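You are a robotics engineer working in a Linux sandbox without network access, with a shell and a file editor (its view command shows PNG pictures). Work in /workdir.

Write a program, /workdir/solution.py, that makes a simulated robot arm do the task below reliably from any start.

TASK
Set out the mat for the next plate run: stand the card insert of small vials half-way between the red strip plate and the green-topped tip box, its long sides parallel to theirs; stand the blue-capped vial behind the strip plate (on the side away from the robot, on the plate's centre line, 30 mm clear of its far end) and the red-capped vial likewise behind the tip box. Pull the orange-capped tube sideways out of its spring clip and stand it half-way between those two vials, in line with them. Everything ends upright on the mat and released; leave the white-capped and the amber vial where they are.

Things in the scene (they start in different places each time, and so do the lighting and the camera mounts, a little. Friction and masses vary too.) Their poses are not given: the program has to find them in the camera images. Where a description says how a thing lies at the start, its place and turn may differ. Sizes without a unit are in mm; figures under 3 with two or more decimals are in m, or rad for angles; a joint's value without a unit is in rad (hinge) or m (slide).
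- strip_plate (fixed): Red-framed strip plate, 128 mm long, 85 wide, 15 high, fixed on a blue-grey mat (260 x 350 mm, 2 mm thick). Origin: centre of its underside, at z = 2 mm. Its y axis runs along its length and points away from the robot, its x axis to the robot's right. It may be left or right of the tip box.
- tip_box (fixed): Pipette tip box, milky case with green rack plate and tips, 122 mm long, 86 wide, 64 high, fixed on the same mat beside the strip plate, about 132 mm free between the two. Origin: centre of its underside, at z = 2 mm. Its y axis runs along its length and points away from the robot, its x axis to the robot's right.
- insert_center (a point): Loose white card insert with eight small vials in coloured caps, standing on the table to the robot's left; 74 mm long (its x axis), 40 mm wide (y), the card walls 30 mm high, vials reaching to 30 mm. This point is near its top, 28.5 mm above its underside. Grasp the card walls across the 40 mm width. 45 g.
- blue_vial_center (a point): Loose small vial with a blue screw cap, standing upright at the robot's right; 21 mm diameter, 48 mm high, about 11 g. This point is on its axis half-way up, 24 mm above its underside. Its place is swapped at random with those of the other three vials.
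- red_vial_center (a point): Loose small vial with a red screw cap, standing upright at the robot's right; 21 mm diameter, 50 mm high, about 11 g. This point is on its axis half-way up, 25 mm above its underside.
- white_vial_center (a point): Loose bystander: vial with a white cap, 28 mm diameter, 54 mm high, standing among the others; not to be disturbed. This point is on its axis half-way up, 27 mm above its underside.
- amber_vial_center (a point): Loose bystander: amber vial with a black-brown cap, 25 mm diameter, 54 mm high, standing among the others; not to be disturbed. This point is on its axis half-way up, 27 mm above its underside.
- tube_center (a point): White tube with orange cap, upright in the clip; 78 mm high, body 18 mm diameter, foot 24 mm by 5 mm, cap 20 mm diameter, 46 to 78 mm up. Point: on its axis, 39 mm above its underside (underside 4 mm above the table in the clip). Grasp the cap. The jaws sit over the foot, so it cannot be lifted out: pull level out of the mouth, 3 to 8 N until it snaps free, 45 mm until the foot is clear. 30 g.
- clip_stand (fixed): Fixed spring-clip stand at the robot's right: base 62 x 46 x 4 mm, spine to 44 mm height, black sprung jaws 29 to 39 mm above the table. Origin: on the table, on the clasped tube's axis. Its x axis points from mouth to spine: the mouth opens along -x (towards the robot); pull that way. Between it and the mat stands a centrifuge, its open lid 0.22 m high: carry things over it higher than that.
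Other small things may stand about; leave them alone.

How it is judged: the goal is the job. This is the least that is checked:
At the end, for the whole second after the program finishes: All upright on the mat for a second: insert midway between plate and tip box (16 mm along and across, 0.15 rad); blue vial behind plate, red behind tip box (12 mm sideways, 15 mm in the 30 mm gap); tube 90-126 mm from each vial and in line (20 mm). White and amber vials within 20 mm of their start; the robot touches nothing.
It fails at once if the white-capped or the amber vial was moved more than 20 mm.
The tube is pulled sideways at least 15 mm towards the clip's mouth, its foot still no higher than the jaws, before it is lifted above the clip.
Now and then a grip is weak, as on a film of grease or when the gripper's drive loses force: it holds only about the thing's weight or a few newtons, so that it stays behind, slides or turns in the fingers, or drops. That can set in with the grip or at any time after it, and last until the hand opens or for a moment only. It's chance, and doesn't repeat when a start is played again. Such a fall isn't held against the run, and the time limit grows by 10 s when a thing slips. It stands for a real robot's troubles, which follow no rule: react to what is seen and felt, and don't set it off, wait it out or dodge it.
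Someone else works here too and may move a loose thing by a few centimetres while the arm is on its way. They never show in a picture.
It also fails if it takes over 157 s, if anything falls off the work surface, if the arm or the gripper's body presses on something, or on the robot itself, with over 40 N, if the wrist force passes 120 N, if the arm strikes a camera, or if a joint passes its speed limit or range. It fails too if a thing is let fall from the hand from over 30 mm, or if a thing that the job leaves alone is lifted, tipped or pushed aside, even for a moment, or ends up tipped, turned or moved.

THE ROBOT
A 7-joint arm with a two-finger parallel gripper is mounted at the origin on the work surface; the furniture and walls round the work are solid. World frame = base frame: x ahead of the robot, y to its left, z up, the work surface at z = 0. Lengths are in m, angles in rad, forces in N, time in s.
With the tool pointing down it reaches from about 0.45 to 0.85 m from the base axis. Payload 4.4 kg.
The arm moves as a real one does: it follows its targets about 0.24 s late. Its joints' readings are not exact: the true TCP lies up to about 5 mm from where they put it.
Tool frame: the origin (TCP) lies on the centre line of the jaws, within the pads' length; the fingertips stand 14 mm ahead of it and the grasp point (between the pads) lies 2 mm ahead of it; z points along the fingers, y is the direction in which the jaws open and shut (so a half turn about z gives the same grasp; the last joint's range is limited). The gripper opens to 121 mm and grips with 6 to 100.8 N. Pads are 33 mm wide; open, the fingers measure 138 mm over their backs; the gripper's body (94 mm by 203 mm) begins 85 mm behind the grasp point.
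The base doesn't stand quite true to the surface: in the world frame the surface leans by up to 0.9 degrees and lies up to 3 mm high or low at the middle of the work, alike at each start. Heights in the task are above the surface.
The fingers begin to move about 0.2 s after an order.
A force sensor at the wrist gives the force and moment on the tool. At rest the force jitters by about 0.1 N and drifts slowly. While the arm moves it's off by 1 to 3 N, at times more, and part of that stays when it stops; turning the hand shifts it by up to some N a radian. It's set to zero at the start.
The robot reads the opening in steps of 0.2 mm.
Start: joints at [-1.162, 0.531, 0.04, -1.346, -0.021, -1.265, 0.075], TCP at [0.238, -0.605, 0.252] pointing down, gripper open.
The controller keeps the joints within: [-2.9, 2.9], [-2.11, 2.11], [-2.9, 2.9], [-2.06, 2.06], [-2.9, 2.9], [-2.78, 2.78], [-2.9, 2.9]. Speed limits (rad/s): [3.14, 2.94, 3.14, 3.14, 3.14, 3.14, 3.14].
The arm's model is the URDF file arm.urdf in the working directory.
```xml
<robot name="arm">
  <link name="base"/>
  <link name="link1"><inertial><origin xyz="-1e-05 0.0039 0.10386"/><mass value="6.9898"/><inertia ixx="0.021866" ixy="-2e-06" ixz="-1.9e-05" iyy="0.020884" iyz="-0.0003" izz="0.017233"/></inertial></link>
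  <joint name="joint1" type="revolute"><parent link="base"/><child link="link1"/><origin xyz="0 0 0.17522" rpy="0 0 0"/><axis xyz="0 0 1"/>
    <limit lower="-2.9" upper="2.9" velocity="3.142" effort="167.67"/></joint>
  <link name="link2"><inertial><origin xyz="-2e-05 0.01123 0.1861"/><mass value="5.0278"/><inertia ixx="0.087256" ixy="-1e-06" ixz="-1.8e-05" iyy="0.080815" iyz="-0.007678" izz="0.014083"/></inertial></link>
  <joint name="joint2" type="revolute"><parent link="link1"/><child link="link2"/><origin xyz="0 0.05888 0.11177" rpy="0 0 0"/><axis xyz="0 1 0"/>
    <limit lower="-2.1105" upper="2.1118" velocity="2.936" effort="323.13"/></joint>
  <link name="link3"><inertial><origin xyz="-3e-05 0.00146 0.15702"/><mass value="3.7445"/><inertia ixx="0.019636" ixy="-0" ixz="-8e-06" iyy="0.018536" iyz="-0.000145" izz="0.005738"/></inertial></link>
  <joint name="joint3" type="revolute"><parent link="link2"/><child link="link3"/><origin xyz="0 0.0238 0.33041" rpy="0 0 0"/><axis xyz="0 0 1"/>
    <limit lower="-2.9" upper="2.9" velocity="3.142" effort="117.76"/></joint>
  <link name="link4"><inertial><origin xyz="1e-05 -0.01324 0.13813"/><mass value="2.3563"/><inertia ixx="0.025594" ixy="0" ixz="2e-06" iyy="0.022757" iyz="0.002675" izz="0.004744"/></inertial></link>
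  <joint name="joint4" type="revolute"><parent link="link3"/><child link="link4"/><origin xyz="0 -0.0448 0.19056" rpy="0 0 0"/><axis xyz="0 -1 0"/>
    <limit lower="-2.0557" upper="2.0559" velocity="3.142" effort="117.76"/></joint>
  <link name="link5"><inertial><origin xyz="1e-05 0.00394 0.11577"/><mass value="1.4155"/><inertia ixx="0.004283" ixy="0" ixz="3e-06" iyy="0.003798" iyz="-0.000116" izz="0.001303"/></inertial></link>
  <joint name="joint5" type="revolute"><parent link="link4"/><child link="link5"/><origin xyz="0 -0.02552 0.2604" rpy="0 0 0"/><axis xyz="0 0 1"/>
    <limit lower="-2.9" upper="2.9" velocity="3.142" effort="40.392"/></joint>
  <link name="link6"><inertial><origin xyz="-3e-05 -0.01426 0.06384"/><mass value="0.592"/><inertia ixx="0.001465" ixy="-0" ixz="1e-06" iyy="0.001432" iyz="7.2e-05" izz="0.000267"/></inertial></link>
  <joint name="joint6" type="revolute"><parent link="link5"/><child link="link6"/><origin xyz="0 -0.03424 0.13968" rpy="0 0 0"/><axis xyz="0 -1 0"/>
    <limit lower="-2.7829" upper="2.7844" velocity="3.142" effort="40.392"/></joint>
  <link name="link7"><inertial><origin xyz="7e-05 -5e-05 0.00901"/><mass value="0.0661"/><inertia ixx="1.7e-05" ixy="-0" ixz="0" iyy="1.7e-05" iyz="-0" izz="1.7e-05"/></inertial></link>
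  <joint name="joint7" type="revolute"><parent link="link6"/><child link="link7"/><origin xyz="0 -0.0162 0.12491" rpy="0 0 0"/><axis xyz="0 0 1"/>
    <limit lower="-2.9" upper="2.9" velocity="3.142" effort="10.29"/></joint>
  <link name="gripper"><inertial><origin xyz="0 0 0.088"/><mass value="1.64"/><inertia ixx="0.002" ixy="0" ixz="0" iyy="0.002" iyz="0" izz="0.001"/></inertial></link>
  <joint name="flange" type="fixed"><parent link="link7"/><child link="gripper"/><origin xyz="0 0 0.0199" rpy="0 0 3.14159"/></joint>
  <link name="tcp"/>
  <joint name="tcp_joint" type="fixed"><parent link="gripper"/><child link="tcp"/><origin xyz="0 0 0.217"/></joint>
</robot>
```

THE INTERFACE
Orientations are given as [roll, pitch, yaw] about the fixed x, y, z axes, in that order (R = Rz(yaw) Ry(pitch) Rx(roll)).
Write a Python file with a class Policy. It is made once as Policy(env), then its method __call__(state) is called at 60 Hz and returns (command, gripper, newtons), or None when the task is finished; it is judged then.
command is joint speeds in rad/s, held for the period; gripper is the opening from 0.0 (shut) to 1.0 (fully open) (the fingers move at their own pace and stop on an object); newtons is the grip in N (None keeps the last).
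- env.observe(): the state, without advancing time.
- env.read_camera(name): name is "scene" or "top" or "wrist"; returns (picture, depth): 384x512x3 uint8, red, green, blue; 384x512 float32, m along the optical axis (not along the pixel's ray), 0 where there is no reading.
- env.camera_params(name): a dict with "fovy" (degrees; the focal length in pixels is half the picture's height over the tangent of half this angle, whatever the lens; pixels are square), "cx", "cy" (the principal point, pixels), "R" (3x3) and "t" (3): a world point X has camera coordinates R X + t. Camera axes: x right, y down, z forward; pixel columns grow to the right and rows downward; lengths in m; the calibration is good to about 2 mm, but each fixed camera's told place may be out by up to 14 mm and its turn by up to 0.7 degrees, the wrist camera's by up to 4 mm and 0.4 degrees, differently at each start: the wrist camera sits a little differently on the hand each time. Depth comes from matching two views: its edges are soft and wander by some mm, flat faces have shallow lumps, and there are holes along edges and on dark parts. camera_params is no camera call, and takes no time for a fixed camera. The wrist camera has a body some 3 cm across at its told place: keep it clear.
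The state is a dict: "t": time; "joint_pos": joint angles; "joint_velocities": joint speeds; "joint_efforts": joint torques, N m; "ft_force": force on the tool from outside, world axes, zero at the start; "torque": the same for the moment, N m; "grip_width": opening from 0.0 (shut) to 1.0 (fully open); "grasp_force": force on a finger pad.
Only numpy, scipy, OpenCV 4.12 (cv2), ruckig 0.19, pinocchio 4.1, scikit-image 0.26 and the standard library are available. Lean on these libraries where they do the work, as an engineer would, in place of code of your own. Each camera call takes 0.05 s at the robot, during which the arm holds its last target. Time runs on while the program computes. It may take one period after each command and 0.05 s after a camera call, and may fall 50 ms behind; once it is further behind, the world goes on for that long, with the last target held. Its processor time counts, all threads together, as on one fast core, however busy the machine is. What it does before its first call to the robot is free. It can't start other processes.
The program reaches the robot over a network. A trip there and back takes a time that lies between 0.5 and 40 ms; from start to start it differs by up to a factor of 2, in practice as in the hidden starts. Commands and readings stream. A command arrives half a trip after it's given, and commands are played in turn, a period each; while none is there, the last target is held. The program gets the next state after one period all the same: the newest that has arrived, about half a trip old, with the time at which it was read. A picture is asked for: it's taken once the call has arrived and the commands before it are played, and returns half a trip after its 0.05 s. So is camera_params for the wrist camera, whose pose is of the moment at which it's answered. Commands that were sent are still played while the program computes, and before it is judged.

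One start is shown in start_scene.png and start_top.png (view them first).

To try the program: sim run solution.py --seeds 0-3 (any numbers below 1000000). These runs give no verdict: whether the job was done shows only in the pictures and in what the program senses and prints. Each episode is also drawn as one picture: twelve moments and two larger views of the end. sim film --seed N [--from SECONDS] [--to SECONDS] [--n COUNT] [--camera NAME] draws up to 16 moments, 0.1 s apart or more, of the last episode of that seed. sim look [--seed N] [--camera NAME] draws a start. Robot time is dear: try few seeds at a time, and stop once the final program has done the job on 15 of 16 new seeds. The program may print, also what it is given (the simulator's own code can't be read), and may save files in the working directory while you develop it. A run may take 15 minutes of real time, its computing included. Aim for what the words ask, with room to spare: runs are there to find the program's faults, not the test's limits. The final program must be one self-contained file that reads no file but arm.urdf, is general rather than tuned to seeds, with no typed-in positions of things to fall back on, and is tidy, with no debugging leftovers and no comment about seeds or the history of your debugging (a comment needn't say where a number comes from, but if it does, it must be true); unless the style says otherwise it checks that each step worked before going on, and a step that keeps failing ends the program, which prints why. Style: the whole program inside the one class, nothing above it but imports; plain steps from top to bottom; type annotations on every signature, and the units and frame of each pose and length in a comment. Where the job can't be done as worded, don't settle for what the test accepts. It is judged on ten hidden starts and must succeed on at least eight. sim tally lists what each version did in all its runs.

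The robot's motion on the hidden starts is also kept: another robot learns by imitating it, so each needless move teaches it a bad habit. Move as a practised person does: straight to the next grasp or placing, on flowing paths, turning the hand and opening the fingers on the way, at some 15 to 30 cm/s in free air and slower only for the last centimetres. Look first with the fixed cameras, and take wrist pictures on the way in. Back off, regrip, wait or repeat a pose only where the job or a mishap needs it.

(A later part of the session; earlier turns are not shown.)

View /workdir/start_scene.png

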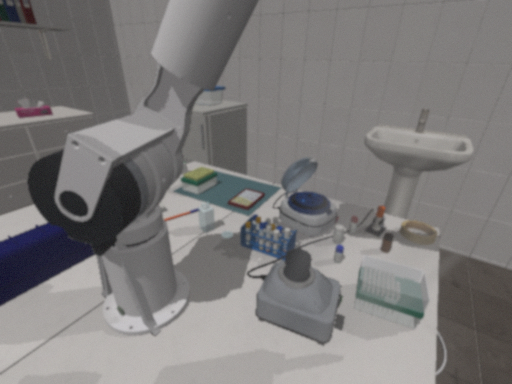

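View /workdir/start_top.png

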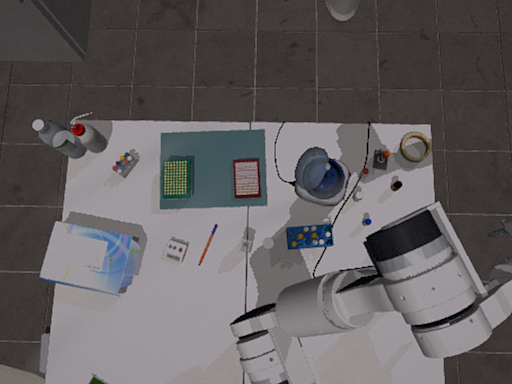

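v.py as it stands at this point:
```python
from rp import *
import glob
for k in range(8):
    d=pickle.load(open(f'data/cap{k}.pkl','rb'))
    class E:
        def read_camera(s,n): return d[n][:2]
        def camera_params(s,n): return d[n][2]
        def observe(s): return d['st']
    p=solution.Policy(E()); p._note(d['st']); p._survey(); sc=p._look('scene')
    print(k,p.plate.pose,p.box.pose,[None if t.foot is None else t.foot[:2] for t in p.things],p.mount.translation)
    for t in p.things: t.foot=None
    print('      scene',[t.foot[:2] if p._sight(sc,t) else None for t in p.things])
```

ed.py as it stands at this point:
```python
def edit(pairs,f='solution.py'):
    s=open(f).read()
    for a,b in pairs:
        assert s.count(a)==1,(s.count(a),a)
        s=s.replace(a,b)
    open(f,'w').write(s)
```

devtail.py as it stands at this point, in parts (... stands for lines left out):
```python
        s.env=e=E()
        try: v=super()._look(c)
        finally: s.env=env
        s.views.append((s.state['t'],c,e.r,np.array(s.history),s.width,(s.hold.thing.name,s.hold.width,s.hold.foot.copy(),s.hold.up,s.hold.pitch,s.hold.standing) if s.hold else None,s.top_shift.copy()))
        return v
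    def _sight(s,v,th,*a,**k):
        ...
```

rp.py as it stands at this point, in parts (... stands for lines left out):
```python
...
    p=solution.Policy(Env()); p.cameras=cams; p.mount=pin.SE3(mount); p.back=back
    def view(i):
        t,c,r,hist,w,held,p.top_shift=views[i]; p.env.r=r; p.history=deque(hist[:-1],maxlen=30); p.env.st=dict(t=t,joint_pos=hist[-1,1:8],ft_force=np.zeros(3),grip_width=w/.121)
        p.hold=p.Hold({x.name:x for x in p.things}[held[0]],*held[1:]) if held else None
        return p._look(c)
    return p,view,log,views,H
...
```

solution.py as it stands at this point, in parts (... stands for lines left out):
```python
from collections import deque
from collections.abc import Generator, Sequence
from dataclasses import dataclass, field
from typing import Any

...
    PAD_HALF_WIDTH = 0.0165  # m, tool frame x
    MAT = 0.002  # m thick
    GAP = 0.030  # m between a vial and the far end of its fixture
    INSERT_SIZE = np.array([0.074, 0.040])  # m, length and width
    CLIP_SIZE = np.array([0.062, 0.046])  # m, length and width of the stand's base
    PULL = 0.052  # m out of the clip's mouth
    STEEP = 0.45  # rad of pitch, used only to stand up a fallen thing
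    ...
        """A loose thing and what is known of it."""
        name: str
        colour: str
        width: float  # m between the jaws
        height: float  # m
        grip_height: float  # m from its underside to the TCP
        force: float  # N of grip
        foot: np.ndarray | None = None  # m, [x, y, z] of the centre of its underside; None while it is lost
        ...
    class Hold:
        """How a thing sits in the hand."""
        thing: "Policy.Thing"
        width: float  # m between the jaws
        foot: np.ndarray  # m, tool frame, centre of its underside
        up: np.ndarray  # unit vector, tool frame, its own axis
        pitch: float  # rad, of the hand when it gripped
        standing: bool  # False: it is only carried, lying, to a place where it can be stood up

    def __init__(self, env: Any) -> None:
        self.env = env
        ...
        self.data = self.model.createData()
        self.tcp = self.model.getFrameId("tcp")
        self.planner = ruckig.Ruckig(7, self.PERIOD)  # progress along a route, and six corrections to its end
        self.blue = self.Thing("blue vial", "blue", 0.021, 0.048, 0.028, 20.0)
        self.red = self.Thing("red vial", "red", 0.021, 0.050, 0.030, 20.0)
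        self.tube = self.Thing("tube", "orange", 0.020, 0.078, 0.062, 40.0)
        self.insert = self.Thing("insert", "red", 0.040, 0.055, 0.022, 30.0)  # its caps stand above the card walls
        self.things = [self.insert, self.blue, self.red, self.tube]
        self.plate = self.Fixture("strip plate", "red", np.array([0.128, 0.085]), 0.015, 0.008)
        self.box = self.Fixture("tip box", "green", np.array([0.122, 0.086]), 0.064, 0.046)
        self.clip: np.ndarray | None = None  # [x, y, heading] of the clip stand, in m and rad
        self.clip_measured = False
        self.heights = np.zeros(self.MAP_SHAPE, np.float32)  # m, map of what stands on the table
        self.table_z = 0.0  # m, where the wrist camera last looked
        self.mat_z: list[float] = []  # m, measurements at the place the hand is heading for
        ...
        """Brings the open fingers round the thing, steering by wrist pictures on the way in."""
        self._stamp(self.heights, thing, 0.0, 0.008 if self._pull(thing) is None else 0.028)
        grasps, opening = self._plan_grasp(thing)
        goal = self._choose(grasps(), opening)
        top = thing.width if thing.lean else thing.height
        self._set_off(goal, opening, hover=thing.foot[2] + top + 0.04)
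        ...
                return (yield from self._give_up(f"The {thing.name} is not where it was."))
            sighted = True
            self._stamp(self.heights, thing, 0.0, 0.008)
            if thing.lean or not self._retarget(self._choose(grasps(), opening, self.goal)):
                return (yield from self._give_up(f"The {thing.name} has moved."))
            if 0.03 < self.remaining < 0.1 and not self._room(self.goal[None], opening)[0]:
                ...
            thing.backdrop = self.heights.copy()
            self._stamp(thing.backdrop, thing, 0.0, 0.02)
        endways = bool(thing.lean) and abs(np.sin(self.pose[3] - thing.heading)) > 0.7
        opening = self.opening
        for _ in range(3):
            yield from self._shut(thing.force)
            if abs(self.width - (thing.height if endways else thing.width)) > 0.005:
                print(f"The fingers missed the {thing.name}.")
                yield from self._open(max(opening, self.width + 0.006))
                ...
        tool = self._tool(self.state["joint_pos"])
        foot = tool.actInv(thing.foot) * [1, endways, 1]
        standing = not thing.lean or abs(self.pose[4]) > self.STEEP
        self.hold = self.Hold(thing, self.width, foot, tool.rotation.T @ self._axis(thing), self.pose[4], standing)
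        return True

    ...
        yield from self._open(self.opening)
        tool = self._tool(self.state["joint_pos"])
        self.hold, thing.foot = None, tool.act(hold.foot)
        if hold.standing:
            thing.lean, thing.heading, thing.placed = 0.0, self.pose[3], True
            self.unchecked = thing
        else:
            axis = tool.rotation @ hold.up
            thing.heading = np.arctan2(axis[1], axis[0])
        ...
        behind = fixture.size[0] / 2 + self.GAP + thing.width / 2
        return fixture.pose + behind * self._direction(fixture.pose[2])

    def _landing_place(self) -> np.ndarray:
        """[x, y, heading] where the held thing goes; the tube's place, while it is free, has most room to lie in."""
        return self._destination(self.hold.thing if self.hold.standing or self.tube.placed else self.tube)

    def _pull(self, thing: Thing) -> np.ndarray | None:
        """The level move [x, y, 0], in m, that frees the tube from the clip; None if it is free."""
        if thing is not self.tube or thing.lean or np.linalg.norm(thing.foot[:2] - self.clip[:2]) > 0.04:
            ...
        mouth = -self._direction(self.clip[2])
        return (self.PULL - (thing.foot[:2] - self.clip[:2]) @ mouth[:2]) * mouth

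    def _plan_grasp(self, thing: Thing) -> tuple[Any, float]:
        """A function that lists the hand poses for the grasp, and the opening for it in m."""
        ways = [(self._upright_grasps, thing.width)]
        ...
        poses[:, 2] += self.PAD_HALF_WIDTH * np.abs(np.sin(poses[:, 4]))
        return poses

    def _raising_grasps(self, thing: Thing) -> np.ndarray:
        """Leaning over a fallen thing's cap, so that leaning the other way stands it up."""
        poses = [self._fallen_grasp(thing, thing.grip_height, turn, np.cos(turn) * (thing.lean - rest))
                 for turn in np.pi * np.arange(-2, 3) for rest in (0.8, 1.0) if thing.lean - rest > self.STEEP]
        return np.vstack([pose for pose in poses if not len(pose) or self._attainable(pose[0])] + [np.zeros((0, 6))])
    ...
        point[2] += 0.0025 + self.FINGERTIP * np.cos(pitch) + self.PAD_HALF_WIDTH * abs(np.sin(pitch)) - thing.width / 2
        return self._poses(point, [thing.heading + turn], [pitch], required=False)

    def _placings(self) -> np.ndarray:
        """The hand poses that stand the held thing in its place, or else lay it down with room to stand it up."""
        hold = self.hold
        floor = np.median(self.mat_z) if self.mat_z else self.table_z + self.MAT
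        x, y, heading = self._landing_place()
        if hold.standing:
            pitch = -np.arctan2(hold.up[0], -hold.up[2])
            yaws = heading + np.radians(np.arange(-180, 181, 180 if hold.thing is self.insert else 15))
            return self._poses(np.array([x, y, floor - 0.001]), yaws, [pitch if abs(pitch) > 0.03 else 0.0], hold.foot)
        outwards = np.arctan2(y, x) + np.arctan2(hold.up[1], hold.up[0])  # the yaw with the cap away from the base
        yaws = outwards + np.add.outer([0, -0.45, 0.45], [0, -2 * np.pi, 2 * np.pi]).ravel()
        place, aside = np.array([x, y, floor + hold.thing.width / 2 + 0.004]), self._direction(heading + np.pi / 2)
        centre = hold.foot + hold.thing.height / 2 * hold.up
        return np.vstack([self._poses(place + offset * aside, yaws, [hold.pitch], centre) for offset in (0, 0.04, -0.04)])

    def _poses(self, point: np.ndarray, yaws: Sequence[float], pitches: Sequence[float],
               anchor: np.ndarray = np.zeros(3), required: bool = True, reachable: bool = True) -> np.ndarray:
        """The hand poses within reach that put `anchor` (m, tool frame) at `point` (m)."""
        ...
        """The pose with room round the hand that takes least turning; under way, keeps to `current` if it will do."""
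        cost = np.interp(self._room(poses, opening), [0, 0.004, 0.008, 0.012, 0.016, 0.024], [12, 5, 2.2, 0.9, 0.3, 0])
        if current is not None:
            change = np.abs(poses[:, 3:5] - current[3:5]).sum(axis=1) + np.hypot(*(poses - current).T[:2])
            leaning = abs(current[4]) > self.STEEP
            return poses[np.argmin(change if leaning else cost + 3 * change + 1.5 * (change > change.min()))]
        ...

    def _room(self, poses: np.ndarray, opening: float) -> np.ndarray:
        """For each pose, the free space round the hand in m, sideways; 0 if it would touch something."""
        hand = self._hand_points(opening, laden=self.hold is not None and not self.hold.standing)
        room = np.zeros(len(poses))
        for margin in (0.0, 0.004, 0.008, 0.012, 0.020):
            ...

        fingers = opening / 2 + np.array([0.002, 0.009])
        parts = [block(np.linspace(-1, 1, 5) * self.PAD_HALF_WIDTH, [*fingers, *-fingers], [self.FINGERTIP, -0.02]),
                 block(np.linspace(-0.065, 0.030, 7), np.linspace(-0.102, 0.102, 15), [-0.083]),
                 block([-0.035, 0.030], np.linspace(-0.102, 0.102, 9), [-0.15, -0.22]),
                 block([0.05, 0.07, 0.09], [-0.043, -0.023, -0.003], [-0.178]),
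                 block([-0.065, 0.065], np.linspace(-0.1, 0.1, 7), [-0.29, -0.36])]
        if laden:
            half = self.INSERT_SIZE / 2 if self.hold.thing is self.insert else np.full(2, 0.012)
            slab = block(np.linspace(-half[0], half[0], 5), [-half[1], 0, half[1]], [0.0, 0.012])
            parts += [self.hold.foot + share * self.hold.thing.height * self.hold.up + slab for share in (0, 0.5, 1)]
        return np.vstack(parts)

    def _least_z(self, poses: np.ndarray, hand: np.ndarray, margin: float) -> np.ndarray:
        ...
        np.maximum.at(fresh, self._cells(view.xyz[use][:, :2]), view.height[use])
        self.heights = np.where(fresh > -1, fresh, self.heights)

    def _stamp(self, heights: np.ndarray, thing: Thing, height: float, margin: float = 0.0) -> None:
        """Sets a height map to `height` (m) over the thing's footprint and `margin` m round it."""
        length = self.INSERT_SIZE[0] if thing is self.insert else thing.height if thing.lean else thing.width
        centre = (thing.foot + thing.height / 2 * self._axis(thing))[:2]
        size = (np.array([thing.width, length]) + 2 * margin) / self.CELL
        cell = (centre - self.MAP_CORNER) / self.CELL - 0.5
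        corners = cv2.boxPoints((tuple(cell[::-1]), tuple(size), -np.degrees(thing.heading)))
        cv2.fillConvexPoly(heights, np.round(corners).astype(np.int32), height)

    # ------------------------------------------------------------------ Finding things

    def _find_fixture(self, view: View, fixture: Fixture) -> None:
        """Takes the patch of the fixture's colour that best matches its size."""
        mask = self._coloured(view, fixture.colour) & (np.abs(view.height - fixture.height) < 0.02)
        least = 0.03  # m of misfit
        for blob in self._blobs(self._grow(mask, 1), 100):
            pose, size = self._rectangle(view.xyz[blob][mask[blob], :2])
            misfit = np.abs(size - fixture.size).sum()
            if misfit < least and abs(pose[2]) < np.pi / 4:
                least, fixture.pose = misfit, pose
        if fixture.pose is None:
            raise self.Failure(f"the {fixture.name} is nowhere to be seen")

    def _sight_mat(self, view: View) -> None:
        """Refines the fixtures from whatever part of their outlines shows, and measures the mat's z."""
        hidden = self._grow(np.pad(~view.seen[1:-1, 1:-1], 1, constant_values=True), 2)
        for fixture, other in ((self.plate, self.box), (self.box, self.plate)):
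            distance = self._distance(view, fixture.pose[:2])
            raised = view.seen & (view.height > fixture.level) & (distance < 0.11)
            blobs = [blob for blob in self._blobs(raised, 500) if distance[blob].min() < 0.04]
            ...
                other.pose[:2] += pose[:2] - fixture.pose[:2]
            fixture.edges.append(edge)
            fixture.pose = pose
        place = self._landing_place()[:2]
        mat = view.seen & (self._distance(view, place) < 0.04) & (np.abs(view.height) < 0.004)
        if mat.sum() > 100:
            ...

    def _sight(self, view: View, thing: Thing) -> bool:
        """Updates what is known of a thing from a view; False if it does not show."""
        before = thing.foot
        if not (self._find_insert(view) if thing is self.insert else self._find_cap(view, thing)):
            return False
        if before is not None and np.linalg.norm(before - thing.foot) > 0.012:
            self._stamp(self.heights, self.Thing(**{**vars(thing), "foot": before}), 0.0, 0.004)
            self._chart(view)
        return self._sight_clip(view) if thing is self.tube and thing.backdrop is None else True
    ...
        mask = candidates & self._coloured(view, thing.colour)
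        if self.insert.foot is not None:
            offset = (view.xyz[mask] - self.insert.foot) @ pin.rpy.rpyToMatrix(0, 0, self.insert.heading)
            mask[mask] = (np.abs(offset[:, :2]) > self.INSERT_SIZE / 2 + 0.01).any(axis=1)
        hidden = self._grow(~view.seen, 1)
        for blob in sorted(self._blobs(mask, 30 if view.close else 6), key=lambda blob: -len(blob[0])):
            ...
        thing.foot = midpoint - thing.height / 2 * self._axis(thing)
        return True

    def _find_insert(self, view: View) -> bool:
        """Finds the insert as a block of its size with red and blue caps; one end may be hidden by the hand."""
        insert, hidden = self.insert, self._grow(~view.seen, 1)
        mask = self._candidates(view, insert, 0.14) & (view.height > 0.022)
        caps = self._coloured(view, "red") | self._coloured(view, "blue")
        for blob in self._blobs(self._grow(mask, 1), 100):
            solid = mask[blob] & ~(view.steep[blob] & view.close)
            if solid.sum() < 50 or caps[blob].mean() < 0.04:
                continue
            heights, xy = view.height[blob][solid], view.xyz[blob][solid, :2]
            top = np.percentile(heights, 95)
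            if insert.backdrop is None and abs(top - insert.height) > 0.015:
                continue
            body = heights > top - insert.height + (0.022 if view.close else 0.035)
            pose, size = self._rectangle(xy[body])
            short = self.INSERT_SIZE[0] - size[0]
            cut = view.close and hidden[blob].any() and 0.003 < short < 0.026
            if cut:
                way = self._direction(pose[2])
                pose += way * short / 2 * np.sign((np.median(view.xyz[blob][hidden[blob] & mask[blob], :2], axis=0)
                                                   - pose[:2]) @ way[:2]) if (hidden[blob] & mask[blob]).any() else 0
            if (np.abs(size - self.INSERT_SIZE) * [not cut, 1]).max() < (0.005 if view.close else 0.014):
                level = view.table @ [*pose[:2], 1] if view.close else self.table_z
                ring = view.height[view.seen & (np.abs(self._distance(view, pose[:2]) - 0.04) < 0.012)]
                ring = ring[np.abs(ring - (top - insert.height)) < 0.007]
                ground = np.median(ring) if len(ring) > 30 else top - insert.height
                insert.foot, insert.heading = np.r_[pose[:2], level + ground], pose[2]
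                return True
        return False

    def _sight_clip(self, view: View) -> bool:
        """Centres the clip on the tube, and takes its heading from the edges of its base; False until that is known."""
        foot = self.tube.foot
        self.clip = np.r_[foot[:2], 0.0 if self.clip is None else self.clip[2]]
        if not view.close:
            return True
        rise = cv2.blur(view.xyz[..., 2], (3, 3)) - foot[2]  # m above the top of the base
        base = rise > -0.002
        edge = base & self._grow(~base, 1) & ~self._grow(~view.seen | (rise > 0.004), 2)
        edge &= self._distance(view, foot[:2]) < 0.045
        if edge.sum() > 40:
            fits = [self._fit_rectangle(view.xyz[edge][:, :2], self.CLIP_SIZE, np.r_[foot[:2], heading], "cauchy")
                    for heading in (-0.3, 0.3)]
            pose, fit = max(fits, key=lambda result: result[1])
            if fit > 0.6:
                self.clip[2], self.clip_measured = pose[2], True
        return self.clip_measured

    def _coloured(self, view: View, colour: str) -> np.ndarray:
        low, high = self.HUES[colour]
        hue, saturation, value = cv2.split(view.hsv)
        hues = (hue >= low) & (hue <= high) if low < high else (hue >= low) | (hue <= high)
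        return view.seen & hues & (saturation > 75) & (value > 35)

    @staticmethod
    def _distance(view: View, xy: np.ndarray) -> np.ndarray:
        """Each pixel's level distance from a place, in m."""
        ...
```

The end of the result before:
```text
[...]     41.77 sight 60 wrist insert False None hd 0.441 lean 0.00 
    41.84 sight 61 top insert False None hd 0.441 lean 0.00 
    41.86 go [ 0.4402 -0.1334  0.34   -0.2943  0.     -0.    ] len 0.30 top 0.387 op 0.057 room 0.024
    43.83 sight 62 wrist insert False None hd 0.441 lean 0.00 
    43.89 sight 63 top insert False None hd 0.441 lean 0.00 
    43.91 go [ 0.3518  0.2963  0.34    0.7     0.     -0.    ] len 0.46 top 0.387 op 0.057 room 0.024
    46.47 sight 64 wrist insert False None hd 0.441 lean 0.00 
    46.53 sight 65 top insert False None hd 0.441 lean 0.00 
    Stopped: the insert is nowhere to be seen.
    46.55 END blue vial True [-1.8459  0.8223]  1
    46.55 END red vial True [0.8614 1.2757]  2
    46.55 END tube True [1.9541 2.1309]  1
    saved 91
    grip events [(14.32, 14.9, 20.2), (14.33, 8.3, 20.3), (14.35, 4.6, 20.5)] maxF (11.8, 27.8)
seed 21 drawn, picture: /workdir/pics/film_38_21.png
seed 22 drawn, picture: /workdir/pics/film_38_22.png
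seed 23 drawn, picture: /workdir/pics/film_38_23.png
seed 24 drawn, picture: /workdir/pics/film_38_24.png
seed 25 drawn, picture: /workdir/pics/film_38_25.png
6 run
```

```bash
cd /workdir; cat > v.py <<'E'
from rp import *
ims=[]
p,view,log,views,H=load(675); v=view(1); f=p.plate
mask = p._coloured(v, 'red') & (np.abs(v.height - f.height) < 0.02)
for b in p._blobs(p._grow(mask,1),60): print(p._rectangle(v.xyz[b][mask[b],:2]),len(b[0]))
ims+=[cv2.resize(x[120:216,170:298],None,fx=4,fy=4,interpolation=0) for x in (show(v)[0],np.dstack([mask*255]*3).astype(np.uint8))]
for k,ii in ((378,(57,59)),(91,(58,60)),(631,(13,)),(298,(7,8))):
    p,view,log,views,H=load(k)
    for i in ii: ims+=show(view(i))
cv2.imwrite('a.png',grid(ims,4))
p,view,log,views,H=load(378)
print([(round(l[0]['t'],2),round(l[0]['grasp_force'],1),round(l[0]['grip_width']*121,1)) for l in log if 34.7<l[0]['t']<35.7][::3])
E
python3 v.py
```

View /workdir/a.png

```text
(array([ 0.5148,  0.2525, -1.1716]), array([0.0951, 0.0381])) 185
(array([0.4432, 0.2452, 0.0124]), array([0.0986, 0.0856])) 262
(array([ 0.2532,  0.1918, -0.3699]), array([0.0975, 0.0098])) 155
[(34.71, 0.0, 60.0), (34.76, 0.0, 60.0), (34.81, 0.0, 60.0), (34.86, 0.0, 58.2), (34.91, 0.0, 52.2), (34.96, 0.0, 44.8), (35.01, 29.9, 40.8), (35.06, 29.9, 40.8), (35.11, 29.9, 40.8), (35.16, 30.1, 40.8), (35.21, 5.3, 41.0), (35.26, 2.3, 41.0), (35.31, 2.1, 41.0), (35.36, 2.0, 41.0), (35.41, 2.0, 41.0), (35.46, 2.0, 41.0), (35.51, 2.0, 41.0), (35.56, 2.0, 41.0), (35.61, 0.0, 34.6), (35.66, 0.0, 18.1)]
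```

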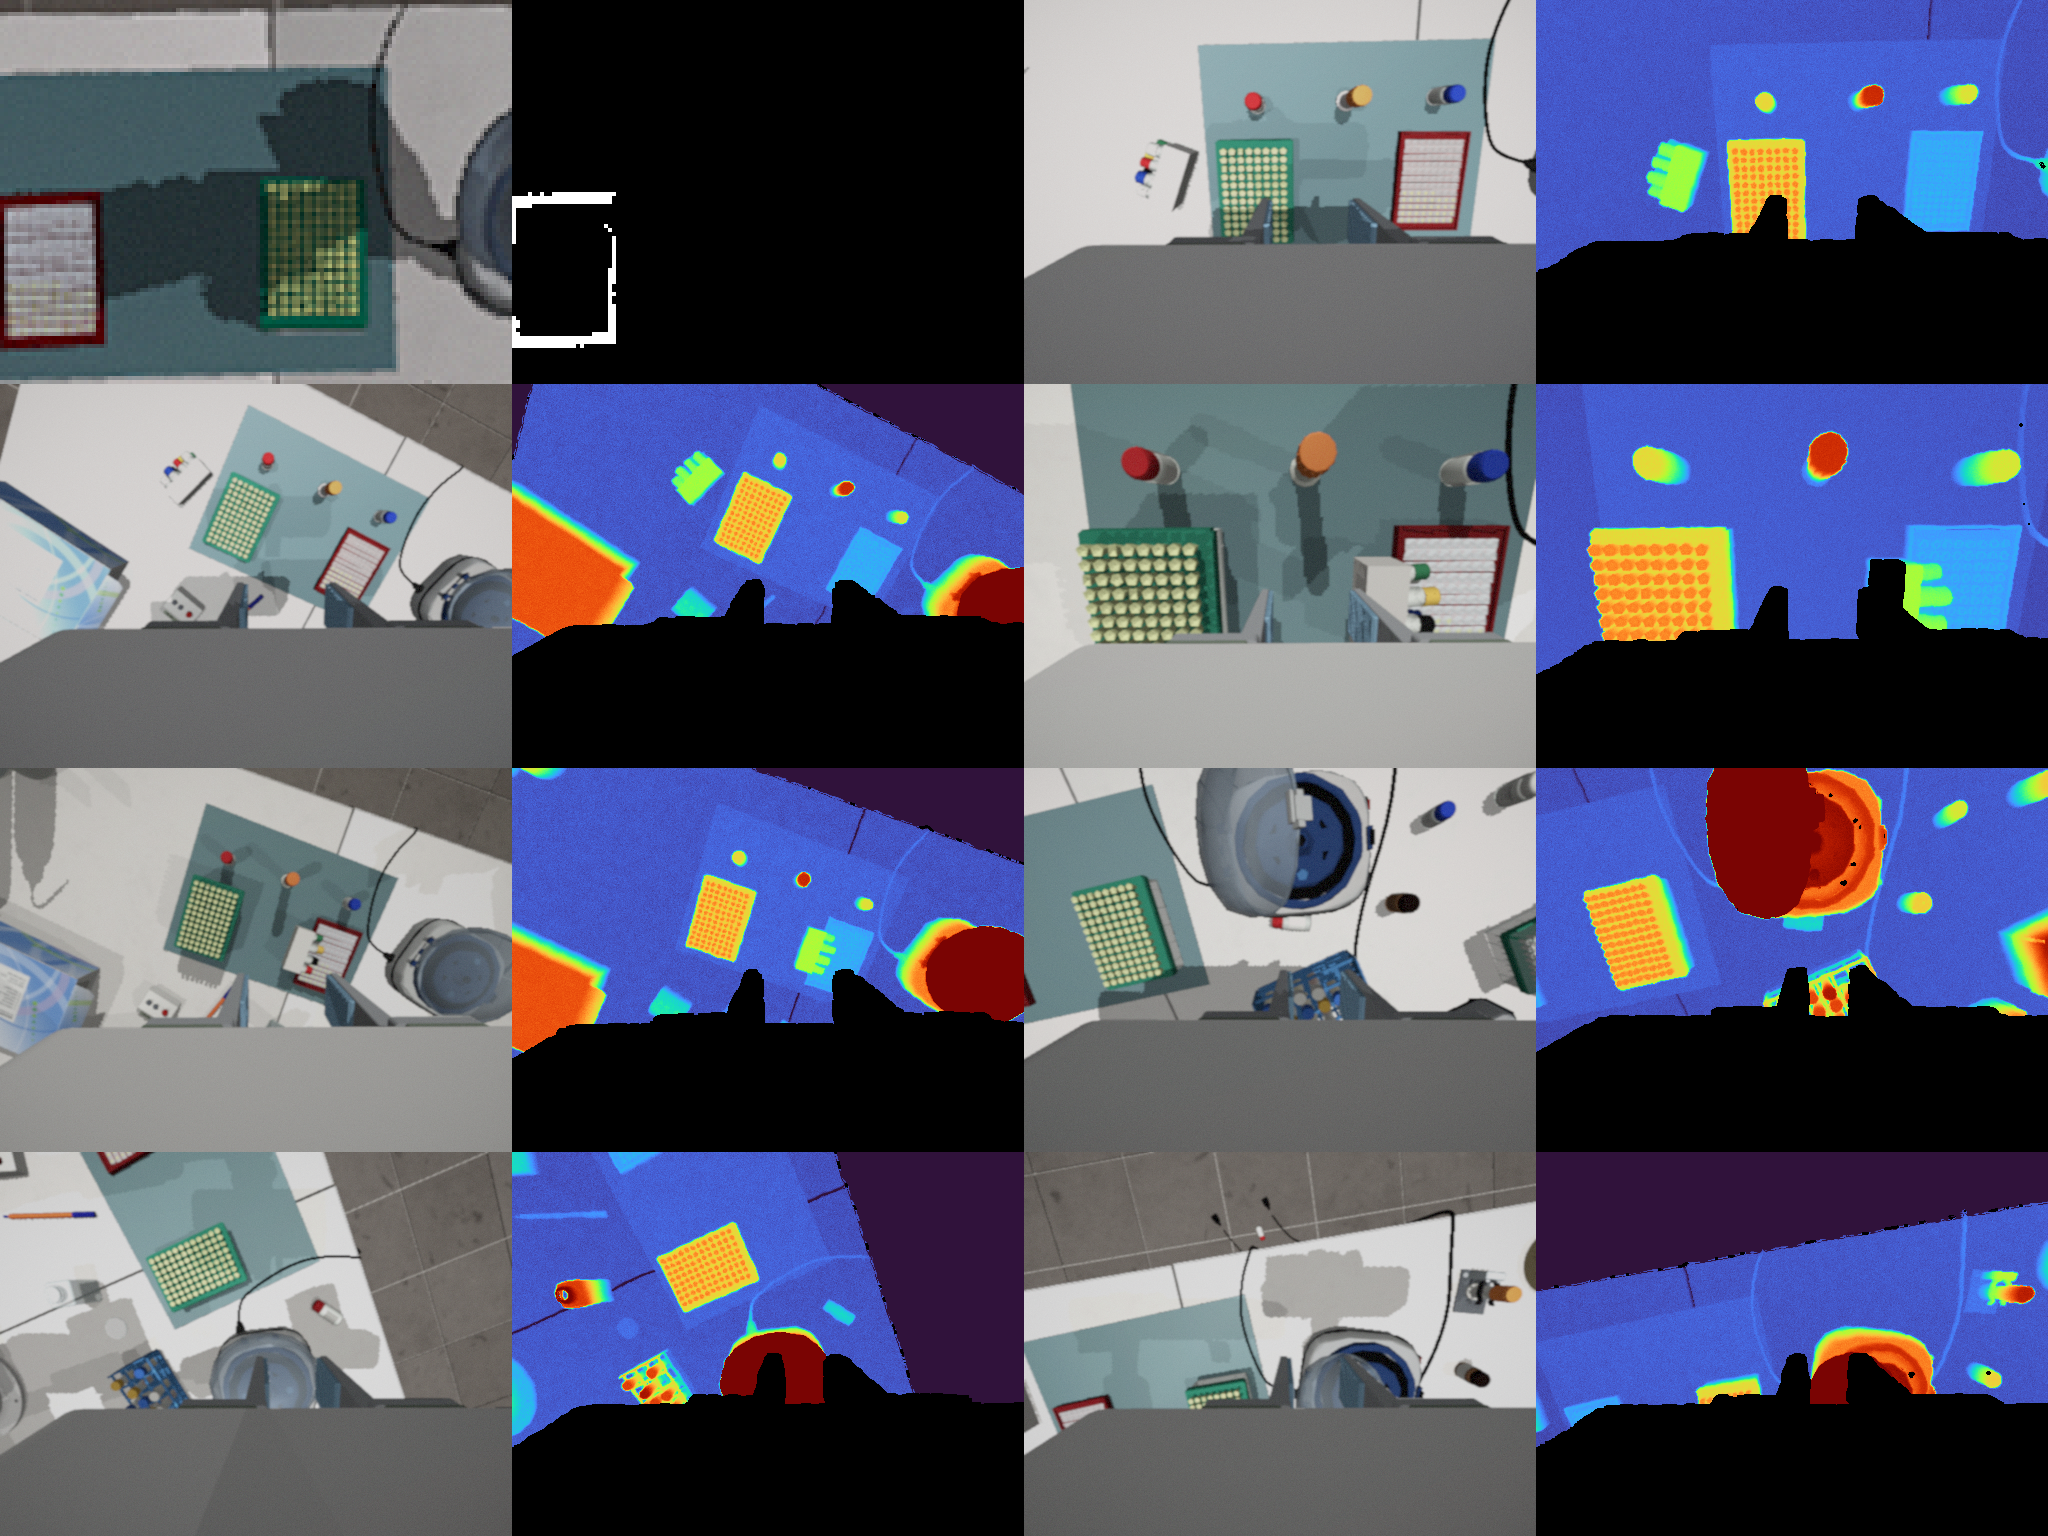

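```bash
cd /workdir; python3 - <<'E'
from ed import edit
s=open('solution.py').read()
def cut(a,b,new):
    global s
    assert s.count(a)==1 and s.count(b)==1,(a,b,s.count(a),s.count(b))
    s=s[:s.index(a)]+new+s[s.index(b):]
cut("    def _find_fixture","    def _sight_mat",'''    def _find_fixture(self, view: View, fixture: Fixture) -> None:
        """Takes the patch, of the fixture's height or of its colour, that shows that colour and best fits its size."""
        low = view.seen & (view.height > fixture.level - 0.02) & (view.height < fixture.height + 0.012)
        coloured = low & self._coloured(view, fixture.colour)
        least = 0.035  # m of misfit
        for mask, bridge in ((low & (view.height > fixture.level), 0), (coloured, 2)):  # pixels of gap to close
            for blob in self._blobs(self._grow(mask, bridge), 200):
                if coloured[blob].sum() < 50:
                    continue
                pose, size = self._rectangle(view.xyz[blob][mask[blob], :2])
                misfit = np.abs(size - fixture.size).sum()
                if misfit < least and abs(pose[2]) < np.pi / 4:
                    least, fixture.pose = misfit, pose
        if fixture.pose is None:
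            raise self.Failure(f"the {fixture.name} is nowhere to be seen")

''')
cut("    def _find_insert","    def _sight_clip",'''    def _find_insert(self, view: View) -> bool:
        """Finds the insert as a block of its size with red and blue caps; one end may be hidden by the hand."""
        insert, hidden = self.insert, self._grow(~view.seen, 1)
        mask = self._candidates(view, insert, 0.14) & (view.height > 0.022)
        caps = self._coloured(view, "red") | self._coloured(view, "blue")
        for blob in self._blobs(self._grow(mask, 1), 100):
            solid = mask[blob] & ~(view.steep[blob] & view.close)
            capped, cut = caps[blob][solid], hidden[blob][solid]
            if solid.sum() < 50 or capped.mean() < 0.03:
                continue
            heights, xy = view.height[blob][solid], view.xyz[blob][solid, :2]
            top = np.percentile(heights, 95)
            level = view.table @ [*xy.mean(axis=0), 1] if view.close else self.table_z
            if insert.backdrop is not None:
                upper = heights > top - (0.03 if view.close else 0.015)
                if self._find_tipped_insert(view, xy[upper], level + heights[upper], xy[capped].mean(axis=0)):
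                    return True
            elif abs(top - insert.height) > 0.015:
                continue
            if np.median(heights[capped]) < top - 0.02:
                continue
            pose, size = self._rectangle(xy[heights > top - insert.height + (0.022 if view.close else 0.035)])
            short = insert.length - size[0]
            if view.close and cut.any() and 0.003 < short < 0.026:
                way = self._direction(pose[2])
                pose += way * short / 2 * np.sign((np.median(xy[cut], axis=0) - pose[:2]) @ way[:2])
                short = 0.0
            if max(abs(short), abs(size[1] - insert.width)) < (0.005 if view.close else 0.014):
                ring = view.height[view.seen & (np.abs(self._distance(view, pose[:2]) - 0.04) < 0.012)]
                ring = ring[np.abs(ring - (top - insert.height)) < 0.007]
                ground = np.median(ring) if len(ring) > 30 else top - insert.height
                insert.foot, insert.heading, insert.lean = np.r_[pose[:2], level + ground], pose[2], 0.0
                return True
        return False

    def _find_tipped_insert(self, view: View, xy: np.ndarray, z: np.ndarray, caps: np.ndarray) -> bool:
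        """Whether the points (m) are the insert on its long side, with its caps round the place `caps`."""
        insert = self.insert
        pose, size = self._rectangle(xy)
        way = self._direction(pose[2] + np.pi / 2)[:2]
        offset = (caps - pose[:2]) @ way
        if np.abs(size - [insert.length, insert.height]).max() > (0.007 if view.close else 0.012) or abs(offset) < 0.01:
            return False
        way *= np.sign(offset)
        along = (xy - pose[:2]) @ way + size[1] / 2  # m from its underside
        wall = (along > 0.006) & (along < 0.024) & (np.abs((xy - pose[:2]) @ [-way[1], way[0]]) < 0.028)
        if wall.sum() < 20:
            return False
        slope, edge = np.polyfit(along[wall], z[wall], 1) if view.close else (0.0, np.median(z[wall]))
        insert.heading, insert.lean = np.arctan2(way[1], way[0]), np.pi / 2 - np.arctan(slope)
        normal = np.r_[-slope * way, 1] / np.hypot(slope, 1)
        insert.foot = np.r_[pose[:2] - way * size[1] / 2, edge] - insert.width / 2 * normal
        return True

''')
cut("    def _landing_place","    def _pull(self",'''    def _free_place(self) -> np.ndarray:
        """[x, y], in m, of the middle of a wide empty part of the table at an easy reach, near the hand."""
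        heights = cv2.medianBlur(self.heights, 3)
        space = self.CELL * cv2.distanceTransform((np.abs(heights) < 0.009).astype(np.uint8), cv2.DIST_L2, 5)
        places = self.MAP_CORNER + self.CELL * (np.dstack(np.indices(self.MAP_SHAPE)) + 0.5)
        easy = np.abs(np.linalg.norm(places, axis=2) - 0.56) < 0.04
        merit = np.minimum(space, 0.08) - 0.03 * np.linalg.norm(places - self.pose[:2], axis=2)
        return places[easy][np.argmax(merit[easy])]

''')
cut("    def _placings","    def _poses",'''    def _placings(self) -> np.ndarray:
        """The hand poses that put the held thing down: in its place, or at a stopover to be taken afresh."""
        hold = self.hold
        x, y, heading = self._destination(hold.thing) if hold.stopover is None else (*hold.stopover, 0.0)
        floor = np.median(self.mat_z) if self.mat_z else self.table_z + self.MAT
        if hold.standing:
            pitch = -np.arctan2(hold.up[0], -hold.up[2])
            aligned = hold.thing is self.insert and hold.stopover is None
            yaws = heading + np.radians(np.arange(-180, 181, 180 if aligned else 15))
            return self._poses(np.array([x, y, floor - 0.001]), yaws, [pitch if abs(pitch) > 0.03 else 0.0], hold.foot)
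        outwards = np.arctan2(y, x) + np.arctan2(hold.up[1], hold.up[0])  # the yaw with the cap away from the base
        yaws = outwards + np.add.outer([0, -0.45, 0.45], [0, -2 * np.pi, 2 * np.pi]).ravel()
        centre = hold.foot + hold.thing.height / 2 * hold.up
        return self._poses(np.array([x, y, floor + hold.thing.width / 2 + 0.004]), yaws, [hold.pitch], centre)

''')
cut("    def _plan_grasp","    def _raising_grasps",'''    def _plan_grasp(self, thing: Thing) -> tuple[Callable[[Thing], np.ndarray], float]:
        """The first kind of grasp for which there is room, and the opening for it in m."""
        kinds = [(self._upright_grasps, thing.width)]
        if thing.lean:
            kinds = [(self._raising_grasps, thing.length), (self._side_grasps, thing.length),
                     (self._end_grasps, thing.height)]
        for grasps, width in kinds:
            poses = grasps(thing)
            for spare, needed in ((0.020, 0.008), (0.012, 0.004)):  # m of opening, m of room
                if len(poses) and self._room(poses, width + spare).max() >= needed:
                    return grasps, width + spare
        if thing.lean:
            raise self.Failure(f"the {thing.name} lies where the hand cannot get at it")
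        return self._upright_grasps, thing.width + 0.016  # the wrist camera will tell whether there really is no room

    def _upright_grasps(self, thing: Thing) -> np.ndarray:
        """The insert is taken across its width, the clipped tube with one finger behind it, to push it out."""
        yaws, pitches = np.radians(np.arange(-180, 180, 15)), [0.0]
        if thing is self.insert:
            x, y, heading = self._destination(thing)
            yaws = thing.heading + np.pi * np.arange(-2, 3)
            placings = self._poses(np.array([x, y, 0.025]), [heading], [0.0, 0.2, 0.4, -0.2])
            pitches = placings[:, 4]  # leaning gets the hand's body past a tall neighbour
        elif self._pull(thing) is not None:
            yaws = self.clip[2] + np.pi * np.arange(-1.5, 2)
        poses = self._poses(thing.foot + [0, 0, thing.grip_height], yaws, pitches)
        poses[:, 2] += self.PAD_HALF_WIDTH * np.abs(np.sin(poses[:, 4]))
        return poses

''')
cut("    def _stamp","    # ------------------------------------------------------------------ Finding",'''    def _stamp(self, heights: np.ndarray, thing: Thing, height: float, margin: float = 0.0) -> None:
        """Sets a height map to `height` (m) over the thing's footprint and `margin` m round it."""
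        across_and_along = [thing.length, thing.height] if thing.lean else [thing.width, thing.length]
        size = (np.array(across_and_along) + 2 * margin) / self.CELL
        cell = ((thing.foot + thing.height / 2 * self._axis(thing))[:2] - self.MAP_CORNER) / self.CELL - 0.5
        corners = cv2.boxPoints((tuple(cell[::-1]), tuple(size), -np.degrees(thing.heading)))
        cv2.fillConvexPoly(heights, np.round(corners).astype(np.int32), height)

''')
open('solution.py','w').write(s)
edit([
("import Generator, Sequence","import Callable, Generator, Sequence"),
("import dataclass, field","import dataclass, field, replace"),
("    INSERT_SIZE = np.array([0.074, 0.040])  # m, length and width\n",""),
("        width: float  # m between the jaws\n        height: float  # m\n","        length: float  # m\n        width: float  # m\n        height: float  # m\n"),
('"blue", 0.021,','"blue", 0.021, 0.021,'),('"red", 0.021,','"red", 0.021, 0.021,'),('"orange", 0.020,','"orange", 0.020, 0.020,'),
('"red", 0.040, 0.055, 0.022, 30.0)  # its caps stand above the card walls','"red", 0.074, 0.040, 0.055, 0.022, 30.0)  # height over its caps'),
("        standing: bool  # False: it is only carried, lying, to a place where it can be stood up\n",
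 "        standing: bool  # it is to be put down upright, not lying\n        stopover: np.ndarray | None  # m, [x, y] of a free place where it is put down to be taken afresh\n"),
("self.heights = np.zeros(self.MAP_SHAPE, np.float32)  # m, map of what stands on the table","self.heights = np.full(self.MAP_SHAPE, -1, np.float32)  # m, map of what stands on the table; -1 if unseen"),
("goal = self._choose(grasps(), opening)","goal = self._choose(grasps(thing), opening)"),
("self._choose(grasps(), opening, self.goal)","self._choose(grasps(thing), opening, self.goal)"),
("        opening = self.opening\n        for _ in range(3)","        width = thing.height if endways else thing.length if thing.lean else thing.width\n        opening = self.opening\n        for _ in range(3)"),
("abs(self.width - (thing.height if endways else thing.width))","abs(self.width - width)"),
("        self.hold = self.Hold(thing, self.width, foot, tool.rotation.T @ self._axis(thing), self.pose[4], standing)",
 "        direct = standing and not (thing.lean and thing is self.insert)  # a tipped insert is held by its ends\n        self.hold = self.Hold(thing, self.width, foot, tool.rotation.T @ self._axis(thing), self.pose[4], standing,\n                              None if direct else self._free_place())"),
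("""        if hold.standing:
            thing.lean, thing.heading, thing.placed = 0.0, self.pose[3], True
            self.unchecked = thing
""","""        if hold.stopover is None:
            thing.lean, thing.heading, thing.placed = 0.0, self.pose[3], True
            self.unchecked = thing
        elif hold.standing:
            thing.lean, thing.heading = 0.0, self.pose[3] + np.pi / 2
"""),
("self._fallen_grasp(thing, thing.grip_height, turn,","self._fallen_grasp(thing, max(thing.grip_height, 0.027), turn,"),
("""                 block(np.linspace(-0.065, 0.030, 7), np.linspace(-0.102, 0.102, 15), [-0.083]),
""","""                 block(np.linspace(-0.032, 0.030, 5), np.linspace(-0.102, 0.102, 15), [-0.083]),
                 block([-0.048], np.linspace(-0.06, 0.06, 9), [-0.083]),
                 block([-0.065], np.linspace(-0.02, 0.02, 3), [-0.083]),
"""),
("""            half = self.INSERT_SIZE / 2 if self.hold.thing is self.insert else np.full(2, 0.012)
            slab = block(np.linspace(-half[0], half[0], 5), [-half[1], 0, half[1]], [0.0, 0.012])
            parts += [self.hold.foot + share * self.hold.thing.height * self.hold.up + slab for share in (0, 0.5, 1)]
""","""            hold, thing = self.hold, self.hold.thing
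            along = (thing.width if thing.lean else thing.length) / 2
            slab = block(np.linspace(-along, along, 5), np.array([-0.5, 0, 0.5]) * min(hold.width, thing.length),
                         [0.0, thing.width / 2 if thing.lean else 0.005])
            parts += [hold.foot + share * thing.height * hold.up + slab for share in (0, 0.5, 1)]
"""),
("laden=self.hold is not None and not self.hold.standing","laden=self.hold is not None and self.hold.stopover is not None"),
(" + np.hypot(*(poses - current).T[:2])",""),
("place = self._landing_place()[:2]","place = self._destination(self.hold.thing)[:2] if self.hold.stopover is None else self.hold.stopover"),
("self.INSERT_SIZE / 2 + 0.01).any(axis=1)","np.array([self.insert.length, self.insert.width]) / 2 + 0.01).any(axis=1)"),
("""        before = thing.foot
""","""        before = replace(thing)
"""),
("if before is not None and np.linalg.norm(before - thing.foot) > 0.012:","if before.foot is not None and np.linalg.norm(before.foot - thing.foot) > 0.012:"),
('self.Thing(**{**vars(thing), "foot": before})',"before"),
("    TRIES = 5 ","    TRIES = 7 "),
])
edit([("s.hold.pitch,s.hold.standing","s.hold.pitch,s.hold.standing,s.hold.stopover")],'devtail.py')
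edit([("*held[1:]) if","*(held[1:]+(None,))[:6]) if")],'rp.py')
E
cat > v.py <<'E'
from rp import *
import glob
for f in sorted(glob.glob('runs/r*.pkl')):
    p,view,log,views,H=load(f[6:-4]); v=view(1)
    for x in (p.plate,p.box): p._find_fixture(v,x)
    print(f,p.plate.pose,p.box.pose,np.linalg.norm(p.plate.pose[:2]-p.box.pose[:2]).round(4),[p._sight(v,t) for t in p.things])
for k,ii in ((378,range(57,65)),(91,range(58,66))):
    p,view,log,views,H=load(k); p.insert.backdrop=p.back['insert']
    for i in ii:
        p.insert.foot=None; print(k,i,p._sight(view(i),p.insert),p.insert.foot,p.insert.heading,p.insert.lean)
E
python3 v.py
```

```text
runs/r185.pkl [ 0.4405  0.0583 -0.1441] [ 0.4643  0.2746 -0.1448] 0.2176 [True, True, True, True]
runs/r189.pkl [ 0.4571  0.1263 -0.1111] [ 0.4647  0.3409 -0.046 ] 0.2147 [True, True, False, True]
runs/r214.pkl [ 0.4775  0.2957 -0.1409] [ 0.4452  0.0834 -0.121 ] 0.2147 [True, True, True, True]
runs/r298.pkl [0.4429 0.2541 0.0523] [0.4467 0.0321 0.0074] 0.2221 [True, True, True, True]
runs/r308.pkl [ 0.4449  0.302  -0.1625] [ 0.4154  0.081  -0.1363] 0.223 [True, True, True, True]
runs/r378.pkl [ 0.4385  0.069  -0.0155] [0.4332 0.2815 0.0248] 0.2126 [True, True, True, True]
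runs/r631.pkl [ 0.4934  0.2957 -0.1459] [ 0.4626  0.0726 -0.1254] 0.2253 [True, True, True, True]
runs/r675.pkl [0.4557 0.2445 0.0331] [ 0.4571  0.0282 -0.0152] 0.2164 [True, True, True, True]
runs/r752.pkl [0.4531 0.2749 0.1329] [0.4735 0.0576 0.0954] 0.2182 [True, True, True, True]
runs/r91.pkl [ 0.4248  0.028  -0.0163] [ 0.4263  0.243  -0.0138] 0.2149 [True, False, False, True]
runs/r937.pkl [ 0.4502  0.1365 -0.0754] [ 0.4655  0.3484 -0.0926] 0.2124 [True, False, True, True]
378 57 True [0.4604 0.3524 0.0224] 1.1888409695657698 1.563836714080159
378 58 False None 1.1888409695657698 1.563836714080159
378 59 True [0.4608 0.3529 0.0223] 1.192998164027384 1.553887452214976
378 60 False None 1.192998164027384 1.553887452214976
378 61 True [0.4588 0.3512 0.0227] 1.1391991142144748 1.5791114354432028
378 62 True [0.453  0.3482 0.0199] 1.2056931866276823 1.5707963267948966
378 63 True [0.4605 0.3542 0.0224] 1.1743858638010378 1.56582254637587
378 64 False None 1.1743858638010378 1.56582254637587
91 58 False None 0.0 0.0
91 59 False None 0.0 0.0
91 60 False None 0.0 0.0
91 61 True [0.4298 0.1028 0.0219] -1.6077793785367176 1.5707963267948966
91 62 True [0.4368 0.1022 0.0222] -1.5778909879388678 1.5734691520737438
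91 63 True [0.4317 0.1031 0.0217] -1.5931937778785719 1.5707963267948966
91 64 False None -1.5931937778785719 1.5707963267948966
91 65 True [0.4301 0.1031 0.0229] -1.6002161341989478 1.5707963267948966
```

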